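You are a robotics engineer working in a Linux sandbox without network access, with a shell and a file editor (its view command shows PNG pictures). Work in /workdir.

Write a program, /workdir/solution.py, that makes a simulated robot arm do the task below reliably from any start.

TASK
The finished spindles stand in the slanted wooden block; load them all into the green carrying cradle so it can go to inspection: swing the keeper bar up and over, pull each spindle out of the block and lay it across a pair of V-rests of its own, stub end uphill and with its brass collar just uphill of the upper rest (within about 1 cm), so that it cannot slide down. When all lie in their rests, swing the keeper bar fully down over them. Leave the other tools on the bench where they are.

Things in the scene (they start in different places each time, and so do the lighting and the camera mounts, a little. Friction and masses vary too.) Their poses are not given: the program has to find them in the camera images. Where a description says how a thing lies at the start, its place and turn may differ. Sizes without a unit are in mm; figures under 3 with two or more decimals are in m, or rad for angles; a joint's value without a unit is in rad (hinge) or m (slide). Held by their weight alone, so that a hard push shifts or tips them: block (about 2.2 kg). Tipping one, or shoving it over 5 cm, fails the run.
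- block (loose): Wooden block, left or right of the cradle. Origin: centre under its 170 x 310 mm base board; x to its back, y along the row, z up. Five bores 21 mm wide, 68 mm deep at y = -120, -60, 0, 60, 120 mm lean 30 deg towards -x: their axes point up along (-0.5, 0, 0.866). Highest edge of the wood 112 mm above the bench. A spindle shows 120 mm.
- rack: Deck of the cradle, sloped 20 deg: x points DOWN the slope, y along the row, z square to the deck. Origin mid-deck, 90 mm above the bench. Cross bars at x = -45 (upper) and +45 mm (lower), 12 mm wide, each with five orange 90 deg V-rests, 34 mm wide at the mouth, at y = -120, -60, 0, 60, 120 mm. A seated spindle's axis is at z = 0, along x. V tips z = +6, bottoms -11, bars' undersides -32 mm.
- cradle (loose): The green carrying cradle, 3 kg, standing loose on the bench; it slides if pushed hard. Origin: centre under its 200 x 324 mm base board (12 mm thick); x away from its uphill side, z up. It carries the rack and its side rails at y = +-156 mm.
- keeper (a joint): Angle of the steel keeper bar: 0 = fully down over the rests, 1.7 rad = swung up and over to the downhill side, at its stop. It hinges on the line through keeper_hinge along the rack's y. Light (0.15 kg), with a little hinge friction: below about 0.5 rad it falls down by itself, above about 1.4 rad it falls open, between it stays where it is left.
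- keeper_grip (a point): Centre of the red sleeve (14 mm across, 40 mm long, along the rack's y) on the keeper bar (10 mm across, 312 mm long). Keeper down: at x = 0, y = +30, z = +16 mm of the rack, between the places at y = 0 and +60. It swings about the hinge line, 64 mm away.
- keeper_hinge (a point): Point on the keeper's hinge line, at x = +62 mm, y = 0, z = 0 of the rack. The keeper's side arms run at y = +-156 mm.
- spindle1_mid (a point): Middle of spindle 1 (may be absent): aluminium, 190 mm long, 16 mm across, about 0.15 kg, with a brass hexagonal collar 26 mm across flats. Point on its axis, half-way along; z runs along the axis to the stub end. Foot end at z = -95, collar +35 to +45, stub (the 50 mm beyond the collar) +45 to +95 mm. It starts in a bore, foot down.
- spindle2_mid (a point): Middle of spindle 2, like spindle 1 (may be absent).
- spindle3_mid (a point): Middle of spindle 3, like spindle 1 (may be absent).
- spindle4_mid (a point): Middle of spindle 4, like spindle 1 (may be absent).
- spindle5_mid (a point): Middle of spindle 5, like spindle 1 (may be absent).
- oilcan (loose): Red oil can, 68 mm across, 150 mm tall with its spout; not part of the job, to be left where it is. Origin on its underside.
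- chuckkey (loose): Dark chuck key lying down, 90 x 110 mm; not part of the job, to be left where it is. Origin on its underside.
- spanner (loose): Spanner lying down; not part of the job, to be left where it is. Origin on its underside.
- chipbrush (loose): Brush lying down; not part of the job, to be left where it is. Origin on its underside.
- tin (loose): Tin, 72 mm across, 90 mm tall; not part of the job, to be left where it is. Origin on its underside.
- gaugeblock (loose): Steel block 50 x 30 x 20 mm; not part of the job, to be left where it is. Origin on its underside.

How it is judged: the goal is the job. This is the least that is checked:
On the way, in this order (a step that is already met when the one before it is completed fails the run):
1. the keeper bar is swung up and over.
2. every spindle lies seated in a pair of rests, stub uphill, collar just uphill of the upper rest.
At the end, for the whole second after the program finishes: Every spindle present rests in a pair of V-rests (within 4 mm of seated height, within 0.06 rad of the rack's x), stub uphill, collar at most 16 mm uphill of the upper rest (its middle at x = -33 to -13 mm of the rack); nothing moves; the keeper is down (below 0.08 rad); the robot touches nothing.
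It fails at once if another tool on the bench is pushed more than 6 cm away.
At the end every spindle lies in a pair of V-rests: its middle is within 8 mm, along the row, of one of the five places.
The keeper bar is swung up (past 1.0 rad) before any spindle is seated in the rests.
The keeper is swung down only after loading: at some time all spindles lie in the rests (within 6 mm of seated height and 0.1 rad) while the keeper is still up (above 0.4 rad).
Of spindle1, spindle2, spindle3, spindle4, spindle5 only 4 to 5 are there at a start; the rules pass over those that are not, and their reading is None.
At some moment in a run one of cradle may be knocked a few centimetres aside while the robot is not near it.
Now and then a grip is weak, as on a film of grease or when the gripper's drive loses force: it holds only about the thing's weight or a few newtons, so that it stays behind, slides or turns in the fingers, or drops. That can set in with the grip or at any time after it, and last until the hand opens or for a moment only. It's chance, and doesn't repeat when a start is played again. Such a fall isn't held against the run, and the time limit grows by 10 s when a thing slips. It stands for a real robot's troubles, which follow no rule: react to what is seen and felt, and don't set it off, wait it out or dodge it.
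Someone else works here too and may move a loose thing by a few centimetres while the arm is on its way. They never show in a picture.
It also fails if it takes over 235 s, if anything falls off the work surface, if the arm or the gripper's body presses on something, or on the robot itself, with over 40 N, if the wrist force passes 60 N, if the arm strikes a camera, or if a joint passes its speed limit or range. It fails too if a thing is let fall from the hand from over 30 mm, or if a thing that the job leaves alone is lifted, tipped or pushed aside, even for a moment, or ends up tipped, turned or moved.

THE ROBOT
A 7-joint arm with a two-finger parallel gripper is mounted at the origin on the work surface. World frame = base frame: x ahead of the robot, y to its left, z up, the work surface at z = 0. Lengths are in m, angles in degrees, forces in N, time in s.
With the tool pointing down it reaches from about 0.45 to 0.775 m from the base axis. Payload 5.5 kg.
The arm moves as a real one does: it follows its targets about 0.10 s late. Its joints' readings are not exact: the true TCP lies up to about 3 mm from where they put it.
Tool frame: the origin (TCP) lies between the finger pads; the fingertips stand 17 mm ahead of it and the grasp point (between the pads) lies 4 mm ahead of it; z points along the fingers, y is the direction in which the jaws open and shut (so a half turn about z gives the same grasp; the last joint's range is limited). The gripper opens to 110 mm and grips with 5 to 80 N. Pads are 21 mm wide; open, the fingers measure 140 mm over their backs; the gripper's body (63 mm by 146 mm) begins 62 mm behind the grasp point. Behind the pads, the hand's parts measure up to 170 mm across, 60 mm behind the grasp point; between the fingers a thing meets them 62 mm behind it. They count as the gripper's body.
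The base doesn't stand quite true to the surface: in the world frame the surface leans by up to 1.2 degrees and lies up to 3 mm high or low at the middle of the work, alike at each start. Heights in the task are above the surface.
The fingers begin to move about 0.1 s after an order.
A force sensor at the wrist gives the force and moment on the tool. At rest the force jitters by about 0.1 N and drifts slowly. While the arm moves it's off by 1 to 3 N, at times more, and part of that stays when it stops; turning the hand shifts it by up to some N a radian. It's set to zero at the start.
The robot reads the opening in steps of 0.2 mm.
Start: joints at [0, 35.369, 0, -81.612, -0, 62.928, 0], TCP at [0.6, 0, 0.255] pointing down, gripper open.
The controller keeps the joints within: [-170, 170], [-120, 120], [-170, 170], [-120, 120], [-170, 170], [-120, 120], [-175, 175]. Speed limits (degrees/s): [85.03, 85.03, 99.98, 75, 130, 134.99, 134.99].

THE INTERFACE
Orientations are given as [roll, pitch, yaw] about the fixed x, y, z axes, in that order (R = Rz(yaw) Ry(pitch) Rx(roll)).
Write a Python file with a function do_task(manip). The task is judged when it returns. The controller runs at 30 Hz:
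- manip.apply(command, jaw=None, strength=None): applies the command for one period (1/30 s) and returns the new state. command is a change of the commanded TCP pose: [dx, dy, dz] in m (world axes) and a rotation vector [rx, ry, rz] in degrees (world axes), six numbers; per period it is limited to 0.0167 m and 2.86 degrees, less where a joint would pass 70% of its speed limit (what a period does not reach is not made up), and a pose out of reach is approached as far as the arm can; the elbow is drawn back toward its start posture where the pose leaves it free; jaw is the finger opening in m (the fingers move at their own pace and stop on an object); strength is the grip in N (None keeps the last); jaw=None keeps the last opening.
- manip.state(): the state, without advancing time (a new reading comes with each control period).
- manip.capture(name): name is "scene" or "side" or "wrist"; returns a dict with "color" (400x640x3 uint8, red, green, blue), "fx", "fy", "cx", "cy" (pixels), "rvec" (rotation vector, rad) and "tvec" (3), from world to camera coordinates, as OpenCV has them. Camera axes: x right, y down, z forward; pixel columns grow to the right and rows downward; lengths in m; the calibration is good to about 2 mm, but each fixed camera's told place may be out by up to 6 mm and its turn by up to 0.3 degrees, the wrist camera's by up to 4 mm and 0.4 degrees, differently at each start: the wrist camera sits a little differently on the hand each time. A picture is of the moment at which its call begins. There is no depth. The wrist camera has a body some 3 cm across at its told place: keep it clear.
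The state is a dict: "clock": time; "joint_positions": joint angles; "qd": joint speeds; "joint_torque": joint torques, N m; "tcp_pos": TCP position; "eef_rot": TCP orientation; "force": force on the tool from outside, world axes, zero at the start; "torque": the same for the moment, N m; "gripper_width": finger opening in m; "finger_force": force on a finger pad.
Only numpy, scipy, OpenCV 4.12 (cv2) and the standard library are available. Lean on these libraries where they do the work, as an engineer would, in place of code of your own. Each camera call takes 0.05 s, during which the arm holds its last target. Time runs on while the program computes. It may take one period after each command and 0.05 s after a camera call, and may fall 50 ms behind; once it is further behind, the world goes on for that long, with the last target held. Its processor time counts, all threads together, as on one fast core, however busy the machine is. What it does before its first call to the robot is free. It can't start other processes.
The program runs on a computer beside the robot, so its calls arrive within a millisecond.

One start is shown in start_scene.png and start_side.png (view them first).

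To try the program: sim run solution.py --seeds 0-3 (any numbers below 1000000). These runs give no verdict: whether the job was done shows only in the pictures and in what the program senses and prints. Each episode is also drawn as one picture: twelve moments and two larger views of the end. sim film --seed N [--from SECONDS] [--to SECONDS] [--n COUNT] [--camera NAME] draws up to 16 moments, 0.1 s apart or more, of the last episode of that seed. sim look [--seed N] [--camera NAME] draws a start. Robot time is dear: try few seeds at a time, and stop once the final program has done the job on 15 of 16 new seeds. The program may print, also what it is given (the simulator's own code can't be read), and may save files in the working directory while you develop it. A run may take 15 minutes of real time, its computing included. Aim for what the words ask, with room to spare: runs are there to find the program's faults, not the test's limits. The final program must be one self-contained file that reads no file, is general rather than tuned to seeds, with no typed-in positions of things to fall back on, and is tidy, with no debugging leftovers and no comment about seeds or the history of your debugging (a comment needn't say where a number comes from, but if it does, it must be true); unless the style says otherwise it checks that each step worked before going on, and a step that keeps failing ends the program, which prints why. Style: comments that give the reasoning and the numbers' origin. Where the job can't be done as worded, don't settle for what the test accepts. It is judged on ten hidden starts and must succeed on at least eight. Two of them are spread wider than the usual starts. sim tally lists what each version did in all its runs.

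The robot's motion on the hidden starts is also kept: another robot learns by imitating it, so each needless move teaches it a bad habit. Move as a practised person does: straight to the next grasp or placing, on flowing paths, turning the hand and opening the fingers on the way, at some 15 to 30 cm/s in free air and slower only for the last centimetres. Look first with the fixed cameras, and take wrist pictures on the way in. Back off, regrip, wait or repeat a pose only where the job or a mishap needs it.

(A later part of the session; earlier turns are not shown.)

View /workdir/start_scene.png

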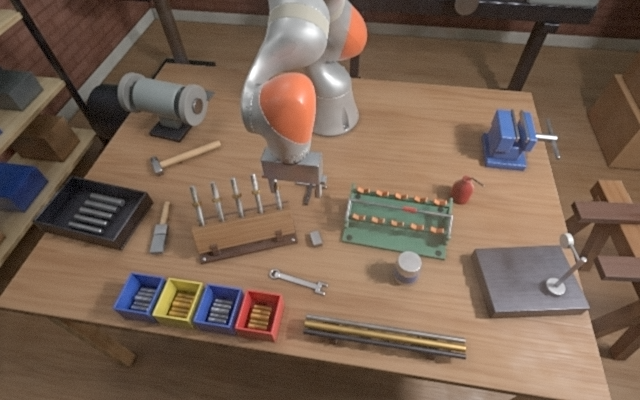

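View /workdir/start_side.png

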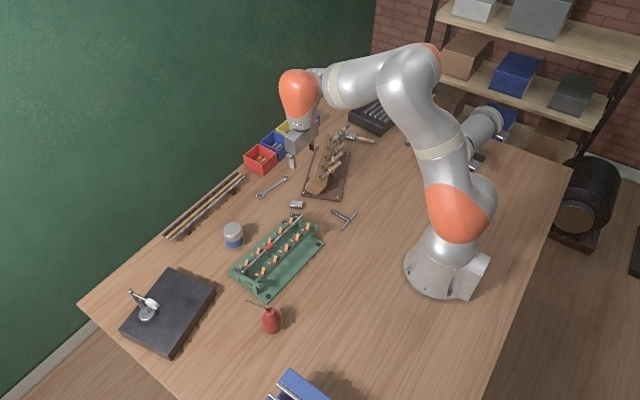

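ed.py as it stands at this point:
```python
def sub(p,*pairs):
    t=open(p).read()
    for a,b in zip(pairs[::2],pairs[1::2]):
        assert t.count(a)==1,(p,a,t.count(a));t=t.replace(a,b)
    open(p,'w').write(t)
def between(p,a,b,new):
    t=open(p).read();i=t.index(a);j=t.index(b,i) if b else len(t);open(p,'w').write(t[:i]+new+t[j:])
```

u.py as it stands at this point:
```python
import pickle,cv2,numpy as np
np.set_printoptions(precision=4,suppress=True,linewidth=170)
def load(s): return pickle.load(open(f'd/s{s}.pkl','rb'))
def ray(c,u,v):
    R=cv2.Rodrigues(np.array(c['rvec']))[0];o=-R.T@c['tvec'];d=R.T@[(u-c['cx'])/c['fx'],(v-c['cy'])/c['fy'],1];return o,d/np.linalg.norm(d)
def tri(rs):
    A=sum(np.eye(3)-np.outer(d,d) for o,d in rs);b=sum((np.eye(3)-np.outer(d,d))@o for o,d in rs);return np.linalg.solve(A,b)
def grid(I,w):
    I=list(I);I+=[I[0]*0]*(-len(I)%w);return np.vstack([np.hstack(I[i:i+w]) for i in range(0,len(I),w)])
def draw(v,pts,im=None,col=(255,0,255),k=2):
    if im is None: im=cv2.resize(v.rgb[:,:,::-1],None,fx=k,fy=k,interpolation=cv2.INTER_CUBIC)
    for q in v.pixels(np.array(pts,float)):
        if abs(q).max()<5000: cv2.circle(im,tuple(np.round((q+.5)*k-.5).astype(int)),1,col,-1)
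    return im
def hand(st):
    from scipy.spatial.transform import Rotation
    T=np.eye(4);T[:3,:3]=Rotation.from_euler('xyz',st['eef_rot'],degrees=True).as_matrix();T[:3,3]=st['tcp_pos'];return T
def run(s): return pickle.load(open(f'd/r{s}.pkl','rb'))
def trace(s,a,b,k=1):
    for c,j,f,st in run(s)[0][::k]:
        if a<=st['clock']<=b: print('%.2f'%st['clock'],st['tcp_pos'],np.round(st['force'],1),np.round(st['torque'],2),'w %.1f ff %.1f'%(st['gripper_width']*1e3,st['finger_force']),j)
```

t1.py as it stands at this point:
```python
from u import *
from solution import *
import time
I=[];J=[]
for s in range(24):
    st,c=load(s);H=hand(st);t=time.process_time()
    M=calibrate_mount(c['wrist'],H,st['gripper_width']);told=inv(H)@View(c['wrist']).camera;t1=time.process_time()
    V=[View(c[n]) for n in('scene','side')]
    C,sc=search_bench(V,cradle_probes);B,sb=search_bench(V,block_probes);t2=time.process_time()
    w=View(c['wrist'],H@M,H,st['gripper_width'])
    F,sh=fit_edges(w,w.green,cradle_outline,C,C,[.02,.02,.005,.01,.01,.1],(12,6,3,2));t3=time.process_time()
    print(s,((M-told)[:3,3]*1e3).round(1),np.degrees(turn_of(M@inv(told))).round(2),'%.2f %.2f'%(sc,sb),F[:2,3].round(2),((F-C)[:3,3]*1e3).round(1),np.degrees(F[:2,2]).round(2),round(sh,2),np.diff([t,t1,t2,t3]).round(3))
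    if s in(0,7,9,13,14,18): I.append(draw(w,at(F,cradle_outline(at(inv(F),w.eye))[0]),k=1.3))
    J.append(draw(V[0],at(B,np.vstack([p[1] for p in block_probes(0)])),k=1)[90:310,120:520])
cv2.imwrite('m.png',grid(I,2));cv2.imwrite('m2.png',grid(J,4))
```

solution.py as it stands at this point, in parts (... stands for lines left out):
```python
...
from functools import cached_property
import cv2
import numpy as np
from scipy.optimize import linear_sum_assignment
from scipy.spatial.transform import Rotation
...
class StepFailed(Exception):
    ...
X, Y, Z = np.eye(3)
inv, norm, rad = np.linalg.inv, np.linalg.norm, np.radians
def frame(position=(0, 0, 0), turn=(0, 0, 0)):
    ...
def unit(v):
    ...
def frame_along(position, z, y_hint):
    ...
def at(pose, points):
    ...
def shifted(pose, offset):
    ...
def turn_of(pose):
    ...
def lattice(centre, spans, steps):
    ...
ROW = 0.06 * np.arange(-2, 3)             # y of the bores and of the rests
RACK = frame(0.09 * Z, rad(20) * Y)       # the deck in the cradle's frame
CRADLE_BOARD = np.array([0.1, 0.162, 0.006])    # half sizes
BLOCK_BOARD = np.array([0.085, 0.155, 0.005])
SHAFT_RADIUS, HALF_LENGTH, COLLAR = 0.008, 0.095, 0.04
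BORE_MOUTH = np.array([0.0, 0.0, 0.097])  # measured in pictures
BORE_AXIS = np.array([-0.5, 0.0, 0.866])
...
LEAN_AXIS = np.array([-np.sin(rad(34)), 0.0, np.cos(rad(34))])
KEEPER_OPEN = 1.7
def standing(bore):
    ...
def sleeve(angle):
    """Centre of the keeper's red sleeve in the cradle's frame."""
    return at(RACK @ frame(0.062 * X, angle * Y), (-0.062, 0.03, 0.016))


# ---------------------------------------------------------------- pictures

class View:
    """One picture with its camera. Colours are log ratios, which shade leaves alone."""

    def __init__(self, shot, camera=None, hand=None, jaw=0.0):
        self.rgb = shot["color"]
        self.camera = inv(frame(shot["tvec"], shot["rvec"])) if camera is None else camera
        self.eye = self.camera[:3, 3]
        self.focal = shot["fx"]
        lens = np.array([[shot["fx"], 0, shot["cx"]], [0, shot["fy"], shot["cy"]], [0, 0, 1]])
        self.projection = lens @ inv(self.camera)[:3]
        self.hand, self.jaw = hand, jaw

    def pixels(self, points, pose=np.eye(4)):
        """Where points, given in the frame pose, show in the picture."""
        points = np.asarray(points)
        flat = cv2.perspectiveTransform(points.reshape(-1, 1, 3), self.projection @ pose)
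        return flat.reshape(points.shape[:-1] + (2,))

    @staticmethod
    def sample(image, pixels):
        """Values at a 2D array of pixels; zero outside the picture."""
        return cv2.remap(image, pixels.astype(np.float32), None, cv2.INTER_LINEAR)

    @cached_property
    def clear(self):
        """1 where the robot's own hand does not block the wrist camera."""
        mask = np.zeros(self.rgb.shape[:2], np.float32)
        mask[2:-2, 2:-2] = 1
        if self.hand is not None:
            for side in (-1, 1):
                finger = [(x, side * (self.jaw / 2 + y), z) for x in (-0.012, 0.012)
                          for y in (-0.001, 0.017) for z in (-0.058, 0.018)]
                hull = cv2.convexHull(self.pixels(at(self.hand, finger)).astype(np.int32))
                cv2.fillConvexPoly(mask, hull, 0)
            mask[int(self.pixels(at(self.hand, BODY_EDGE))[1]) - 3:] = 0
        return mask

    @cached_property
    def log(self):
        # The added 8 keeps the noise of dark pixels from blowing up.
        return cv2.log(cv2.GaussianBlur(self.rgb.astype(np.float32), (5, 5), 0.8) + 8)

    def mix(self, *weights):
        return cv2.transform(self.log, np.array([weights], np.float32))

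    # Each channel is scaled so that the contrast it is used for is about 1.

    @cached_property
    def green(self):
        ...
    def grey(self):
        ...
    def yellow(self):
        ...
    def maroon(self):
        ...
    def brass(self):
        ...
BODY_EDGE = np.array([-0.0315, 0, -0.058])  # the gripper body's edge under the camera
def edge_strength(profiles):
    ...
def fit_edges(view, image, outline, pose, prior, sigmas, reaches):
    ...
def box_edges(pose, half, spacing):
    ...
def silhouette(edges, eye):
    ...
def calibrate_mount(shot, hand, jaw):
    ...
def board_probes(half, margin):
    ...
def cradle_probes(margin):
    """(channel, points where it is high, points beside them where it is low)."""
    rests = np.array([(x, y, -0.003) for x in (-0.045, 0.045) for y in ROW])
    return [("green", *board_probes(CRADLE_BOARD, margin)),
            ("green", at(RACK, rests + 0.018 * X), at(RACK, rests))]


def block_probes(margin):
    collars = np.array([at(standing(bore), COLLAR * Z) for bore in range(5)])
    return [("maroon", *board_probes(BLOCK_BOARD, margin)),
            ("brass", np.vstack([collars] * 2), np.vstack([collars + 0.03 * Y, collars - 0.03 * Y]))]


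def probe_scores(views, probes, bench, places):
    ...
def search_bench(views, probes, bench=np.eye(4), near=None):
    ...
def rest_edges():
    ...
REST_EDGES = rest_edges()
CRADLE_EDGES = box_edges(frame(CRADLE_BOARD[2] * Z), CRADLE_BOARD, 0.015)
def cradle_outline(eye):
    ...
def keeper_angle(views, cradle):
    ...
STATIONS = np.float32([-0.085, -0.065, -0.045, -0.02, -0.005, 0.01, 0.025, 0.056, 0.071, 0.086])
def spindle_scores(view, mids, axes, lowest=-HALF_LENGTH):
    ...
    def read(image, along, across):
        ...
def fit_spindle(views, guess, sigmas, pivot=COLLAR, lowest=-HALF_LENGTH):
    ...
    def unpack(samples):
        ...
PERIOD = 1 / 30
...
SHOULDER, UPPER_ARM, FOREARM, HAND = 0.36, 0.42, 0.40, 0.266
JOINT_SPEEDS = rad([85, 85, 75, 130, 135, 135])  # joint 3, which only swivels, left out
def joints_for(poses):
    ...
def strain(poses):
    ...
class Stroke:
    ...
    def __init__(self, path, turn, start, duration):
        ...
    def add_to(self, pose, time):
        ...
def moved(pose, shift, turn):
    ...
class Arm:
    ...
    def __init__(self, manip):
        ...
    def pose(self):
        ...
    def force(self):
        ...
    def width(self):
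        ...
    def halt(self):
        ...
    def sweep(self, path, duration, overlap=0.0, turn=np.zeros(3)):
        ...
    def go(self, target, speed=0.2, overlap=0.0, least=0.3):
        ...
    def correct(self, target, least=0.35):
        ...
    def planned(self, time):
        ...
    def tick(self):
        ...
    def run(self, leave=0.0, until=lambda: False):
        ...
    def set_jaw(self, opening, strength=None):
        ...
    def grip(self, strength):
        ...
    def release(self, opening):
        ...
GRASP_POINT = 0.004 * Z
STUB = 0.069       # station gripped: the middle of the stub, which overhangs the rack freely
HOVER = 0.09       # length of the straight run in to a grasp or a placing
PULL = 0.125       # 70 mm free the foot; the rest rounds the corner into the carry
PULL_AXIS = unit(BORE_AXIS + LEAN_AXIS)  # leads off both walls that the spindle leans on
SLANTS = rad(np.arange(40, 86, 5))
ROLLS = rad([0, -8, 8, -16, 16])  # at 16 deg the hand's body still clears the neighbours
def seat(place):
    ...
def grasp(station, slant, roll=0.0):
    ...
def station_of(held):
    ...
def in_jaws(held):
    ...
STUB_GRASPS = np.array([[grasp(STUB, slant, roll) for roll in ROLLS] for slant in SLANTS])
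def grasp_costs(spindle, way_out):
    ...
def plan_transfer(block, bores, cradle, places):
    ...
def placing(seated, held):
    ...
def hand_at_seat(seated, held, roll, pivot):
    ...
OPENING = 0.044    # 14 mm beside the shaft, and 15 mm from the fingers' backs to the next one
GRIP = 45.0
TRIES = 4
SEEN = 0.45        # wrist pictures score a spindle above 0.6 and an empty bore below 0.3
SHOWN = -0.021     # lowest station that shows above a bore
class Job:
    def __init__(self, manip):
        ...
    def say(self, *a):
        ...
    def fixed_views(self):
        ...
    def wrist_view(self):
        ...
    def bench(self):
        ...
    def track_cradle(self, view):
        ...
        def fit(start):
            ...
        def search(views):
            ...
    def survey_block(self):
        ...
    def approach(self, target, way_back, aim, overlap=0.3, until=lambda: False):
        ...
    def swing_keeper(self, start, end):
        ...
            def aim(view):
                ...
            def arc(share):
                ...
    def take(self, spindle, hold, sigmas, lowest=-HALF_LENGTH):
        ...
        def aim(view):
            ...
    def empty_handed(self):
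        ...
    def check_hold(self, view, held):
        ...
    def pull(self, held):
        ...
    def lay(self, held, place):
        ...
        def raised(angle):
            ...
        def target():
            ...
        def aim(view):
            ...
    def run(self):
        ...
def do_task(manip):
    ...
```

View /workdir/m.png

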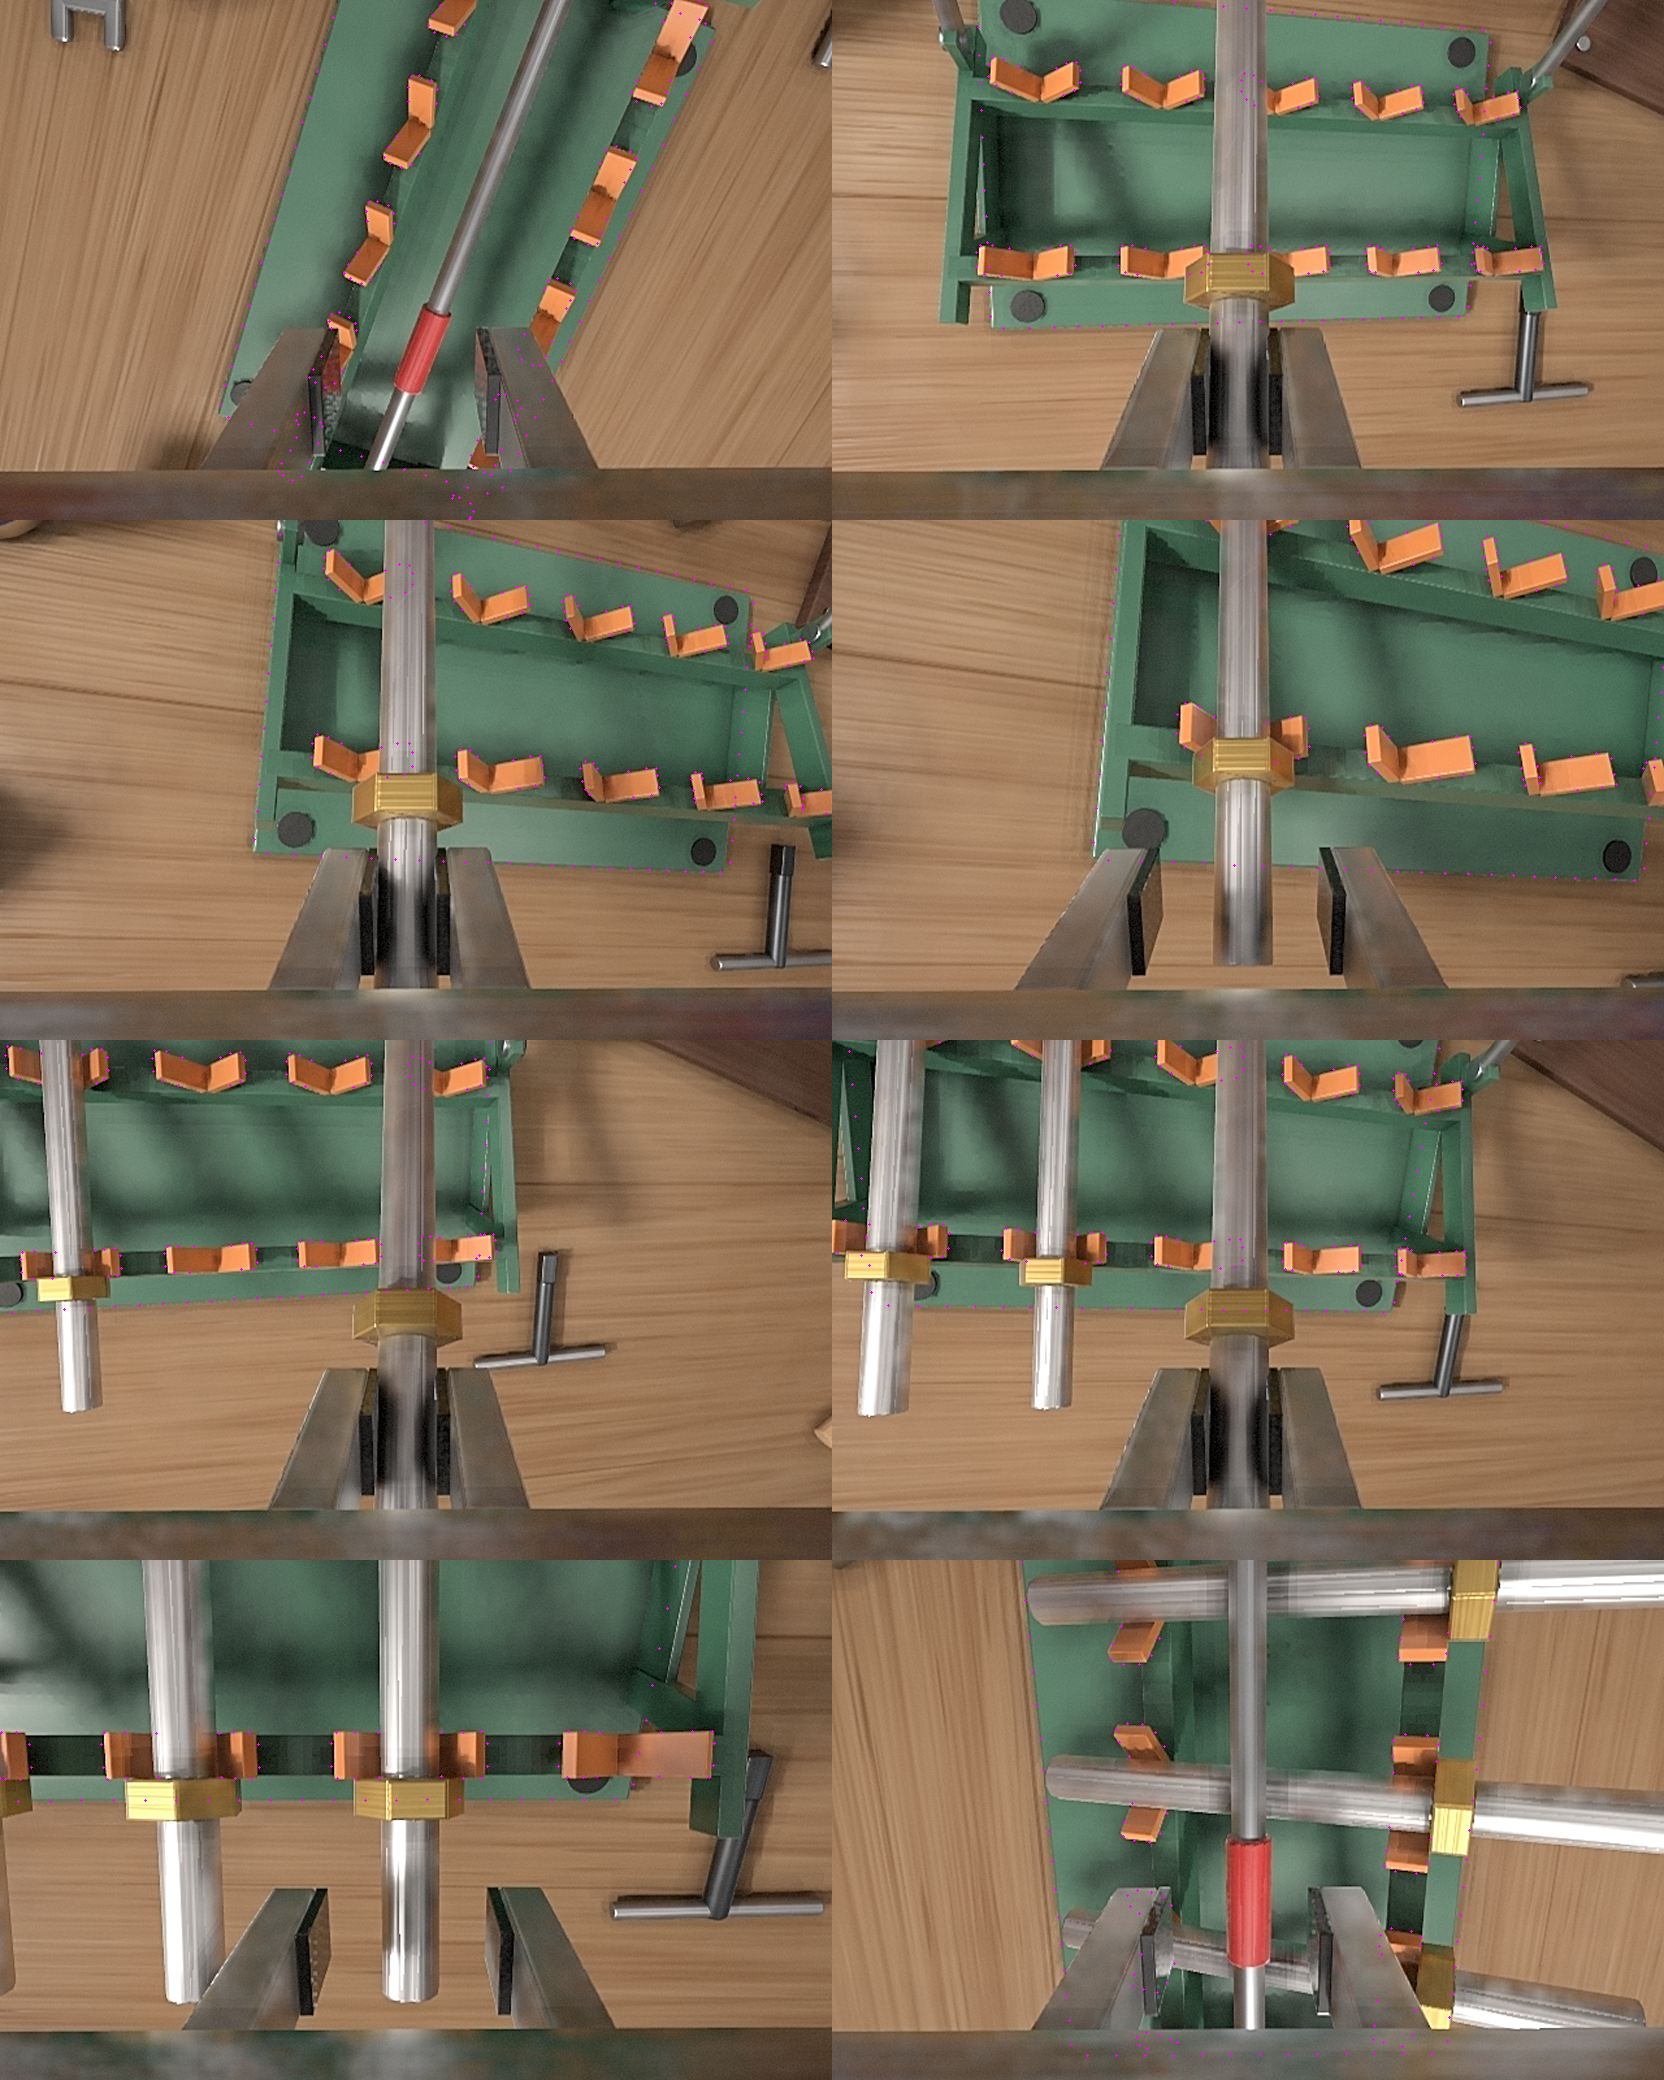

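```bash
cd /workdir; python3 - <<'E'
from ed import *
between('src/c_fix.py','    rests = np.array([(x, y, -0.003)','def block_probes','''    wings, gaps = (np.array([(x, y + side * out, z) for x in (-0.045, 0.045) for y in ROW
                             for side in (-1, 1)]) for out, z in ((0.014, 0.0), (0.03, -0.003)))
    return [("green", *board_probes(CRADLE_BOARD, margin)),
            ("orange", at(RACK, np.vstack([wings] * 2)),
             at(RACK, np.vstack([gaps, wings + 0.018 * X])))]


''')
sub('src/b_view.py','''    @cached_property
    def grey(self):''','''    @cached_property
    def orange(self):
        """0 to 1: redder than the bench."""
        return np.clip(-2 * self.green - 1.4, 0, 1)

    @cached_property
    def grey(self):''')
E
cat src/*.py > solution.py; cat > t4.py <<'E'
from u import *
from solution import *
import sys,time
rng=np.random.default_rng(0)
for s in map(int,sys.argv[1:]):
  sh=run(s)[1];M=calibrate_mount(sh[2][2],hand(sh[2][1]),.1106)
  FV=[View(sh[i][2]) for i in(0,1)];C,sc=search_bench(FV,cradle_probes);first=1
  for n,st,c in sh[3:]:
    if n!='wrist' or norm(st['tcp_pos'][:2]-C[:2,3])>.17: continue
    v=View(c,hand(st)@M,hand(st),st['gripper_width'])
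    fit=lambda P:fit_edges(v,v.green,cradle_outline,P,P,[.02,.02,.003,.008,.008,.1],(12,12,6,3,2))
    F,shr=fit(C)
    if first:C=F;first=0
    bench=C@inv(frame((*C[:2,3],0),turn_of(C)*Z));o=[]
    for k in range(8):
        a=rng.uniform(0,6.3);d=rng.uniform(.012,.045);P=C@frame((d*np.cos(a),d*np.sin(a),0),Z*rng.uniform(-.15,.15))
        A,sa=fit(P);t=time.process_time();B,sb=fit(search_bench([v],cradle_probes,bench,P)[0]);t=time.process_time()-t;D,sd=fit(search_bench([v]+FV,cradle_probes,bench,P)[0])
        e=lambda Q:norm((Q-F)[:3,3])<.003
        o.append((0 if e(A) else sa,e(B),sb,e(D)))
    o=np.array(o,float);print(s,'%.1f'%st['clock'],'true %.2f wrongmax %.2f wristok %.2f min %.2f allok %.2f'%(shr,o[:,0].max(),o[:,1].mean(),o[:,2].min(),o[:,3].mean()),np.degrees(turn_of(F)).round(1),round(t,3))
E
OMP_NUM_THREADS=1 python3 t4.py 0 22;OMP_NUM_THREADS=1 python3 t1.py | cut -c38-110
```

```text
0 1.8 true 0.62 wrongmax 0.12 wristok 0.88 min 0.56 allok 1.00 [-0.1 -1.1  0.8] 0.01
0 2.3 true 0.63 wrongmax 0.48 wristok 0.12 min 0.60 allok 1.00 [-0.  -1.2  0.8] 0.012
0 4.8 true 0.50 wrongmax 0.35 wristok 0.88 min 0.36 allok 1.00 [-0.1 -0.4  1.1] 0.01
0 9.6 true 0.51 wrongmax 0.10 wristok 1.00 min 0.50 allok 1.00 [-0.1 -0.7  0.9] 0.01
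0 10.1 true 0.56 wrongmax 0.15 wristok 1.00 min 0.55 allok 1.00 [-0.3 -0.7  1. ] 0.01
0 11.1 true 0.62 wrongmax 0.11 wristok 1.00 min 0.63 allok 1.00 [ 0.1 -0.9  1. ] 0.009
0 16.8 true 0.57 wrongmax 0.12 wristok 1.00 min 0.53 allok 1.00 [-0.1 -1.2  1. ] 0.01
0 17.4 true 0.52 wrongmax 0.09 wristok 1.00 min 0.52 allok 1.00 [ 0.  -0.7  0.9] 0.01
0 18.9 true 0.55 wrongmax 0.27 wristok 1.00 min 0.53 allok 1.00 [-0.  -0.9  1. ] 0.012
0 24.4 true 0.55 wrongmax 0.13 wristok 1.00 min 0.52 allok 1.00 [-0.2 -1.2  1. ] 0.012
0 25.0 true 0.51 wrongmax 0.16 wristok 0.62 min 0.41 allok 1.00 [ 0.1 -1.   0.9] 0.013
0 26.6 true 0.51 wrongmax 0.18 wristok 1.00 min 0.49 allok 1.00 [-0.2 -1.   1. ] 0.012
0 32.5 true 0.47 wrongmax 0.32 wristok 1.00 min 0.46 allok 1.00 [-0.  -1.4  0.9] 0.011
0 33.0 true 0.55 wrongmax 0.41 wristok 1.00 min 0.53 allok 1.00 [ 0.1 -1.4  0.8] 0.01
0 34.9 true 0.54 wrongmax 0.45 wristok 0.38 min 0.43 allok 1.00 [-0.  -1.4  0.9] 0.01
0 36.3 true 0.51 wrongmax 0.45 wristok 0.50 min 0.49 allok 1.00 [ 0.  -0.2  0.8] 0.013
0 36.9 true 0.47 wrongmax 0.28 wristok 0.00 min 0.38 allok 1.00 [-0.  -1.4  0.5] 0.012
0 39.5 true 0.66 wrongmax 0.14 wristok 0.00 min 0.45 allok 1.00 [-0.1 -0.6  0.8] 0.009
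22 1.7 true 0.58 wrongmax 0.32 wristok 0.38 min 0.57 allok 1.00 [-0.  -0.2  2.8] 0.009
22 2.2 true 0.71 wrongmax 0.07 wristok 0.00 min 0.64 allok 1.00 [-0.3 -0.8  2.8] 0.009
22 4.7 true 0.52 wrongmax 0.04 wristok 1.00 min 0.52 allok 1.00 [ 0.  -0.3  2.5] 0.009
.17 0.33 [0.5  0.13] [5.4 5.6 1.5] [-0.13  0.36] 0.6 [0.013 0.122 0.003]
] 0.14 0.28 [ 0.51 -0.23] [ 5.  -7.3  2.5] [-0.42  0.31] 0.79 [0.008 0.11
] 0.17 0.30 [0.48 0.15] [6.8 0.1 0.2] [0.16 0.06] 0.5 [0.008 0.119 0.003]
.22 0.35 [0.55 0.33] [-0.2  5.5  1.4] [-0.61 -0.35] 0.76 [0.008 0.119 0.0
.18 0.25 [0.51 0.29] [ 7.9  7.2 -3.6] [ 0.02 -0.03] 0.65 [0.008 0.118 0.0
] 0.14 0.25 [ 0.42 -0.21] [-3.8 -4.  -1.4] [0.02 0.33] 0.97 [0.008 0.116 
] 0.15 0.24 [0.61 0.26] [-0.4 -1.9  2.1] [-1.07 -0.3 ] 0.72 [0.008 0.119 
] 0.17 0.24 [0.64 0.13] [8.8 1.6 1.5] [-0.59  0.47] 0.65 [0.008 0.12  0.0
] 0.12 0.33 [ 0.52 -0.14] [-6.1  4.   3.6] [0.21 0.13] 0.63 [0.009 0.121 
] 0.17 0.35 [ 0.6  -0.22] [4.8 1.4 3.5] [-0.38  0.49] 0.64 [0.008 0.116 0
4] 0.19 0.24 [0.5  0.31] [-1.   1.8  0.4] [-0.19 -0.13] 0.57 [0.009 0.117
 ] 0.20 0.21 [0.47 0.3 ] [4.  5.5 3.3] [-0.19  0.1 ] 0.5 [0.008 0.124 0.0
0.12 0.32 [ 0.48 -0.15] [-5.  -1.8 -0.4] [0.72 0.16] 0.7 [0.008 0.117 0.0
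7] 0.13 0.46 [ 0.51 -0.1 ] [ 4.5 -2.1  3.5] [0.35 0.01] 0.63 [0.008 0.119
4] 0.18 0.29 [ 0.55 -0.1 ] [-4.4  2.   0.1] [-0.42 -0.29] 0.53 [0.009 0.1
6] 0.21 0.28 [0.49 0.15] [ 0.2  5.6 -2.4] [0.45 0.02] 0.75 [0.008 0.121 0
 ] 0.18 0.35 [ 0.51 -0.15] [-9.5  2.1  0.2] [-0.45 -0.18] 0.61 [0.009 0.1
 ] 0.24 0.27 [0.51 0.25] [-1.7  4.6  1.5] [-0.42 -0.41] 0.73 [0.008 0.117
8] 0.13 0.32 [ 0.52 -0.23] [ -1.  -11.7  -0.3] [0.26 0.46] 0.75 [0.008 0.
7] 0.23 0.32 [0.59 0.15] [7.6 4.  0.8] [-1.27  0.4 ] 0.72 [0.008 0.124 0.
0.12 0.36 [ 0.47 -0.12] [-4.3 -4.1  0.8] [-0.44 -0.07] 0.58 [0.008 0.123 
2] 0.19 0.25 [0.58 0.27] [5.  4.6 0.7] [ 0.02 -0.11] 0.78 [0.008 0.117 0.
2] 0.11 0.34 [ 0.42 -0.27] [  5.7 -10.    0. ] [-0.01 -0.04] 1.0 [0.008 0
1] 0.18 0.28 [0.64 0.22] [7.9 2.4 2.8] [-0.62  0.27] 0.69 [0.009 0.119 0.
```

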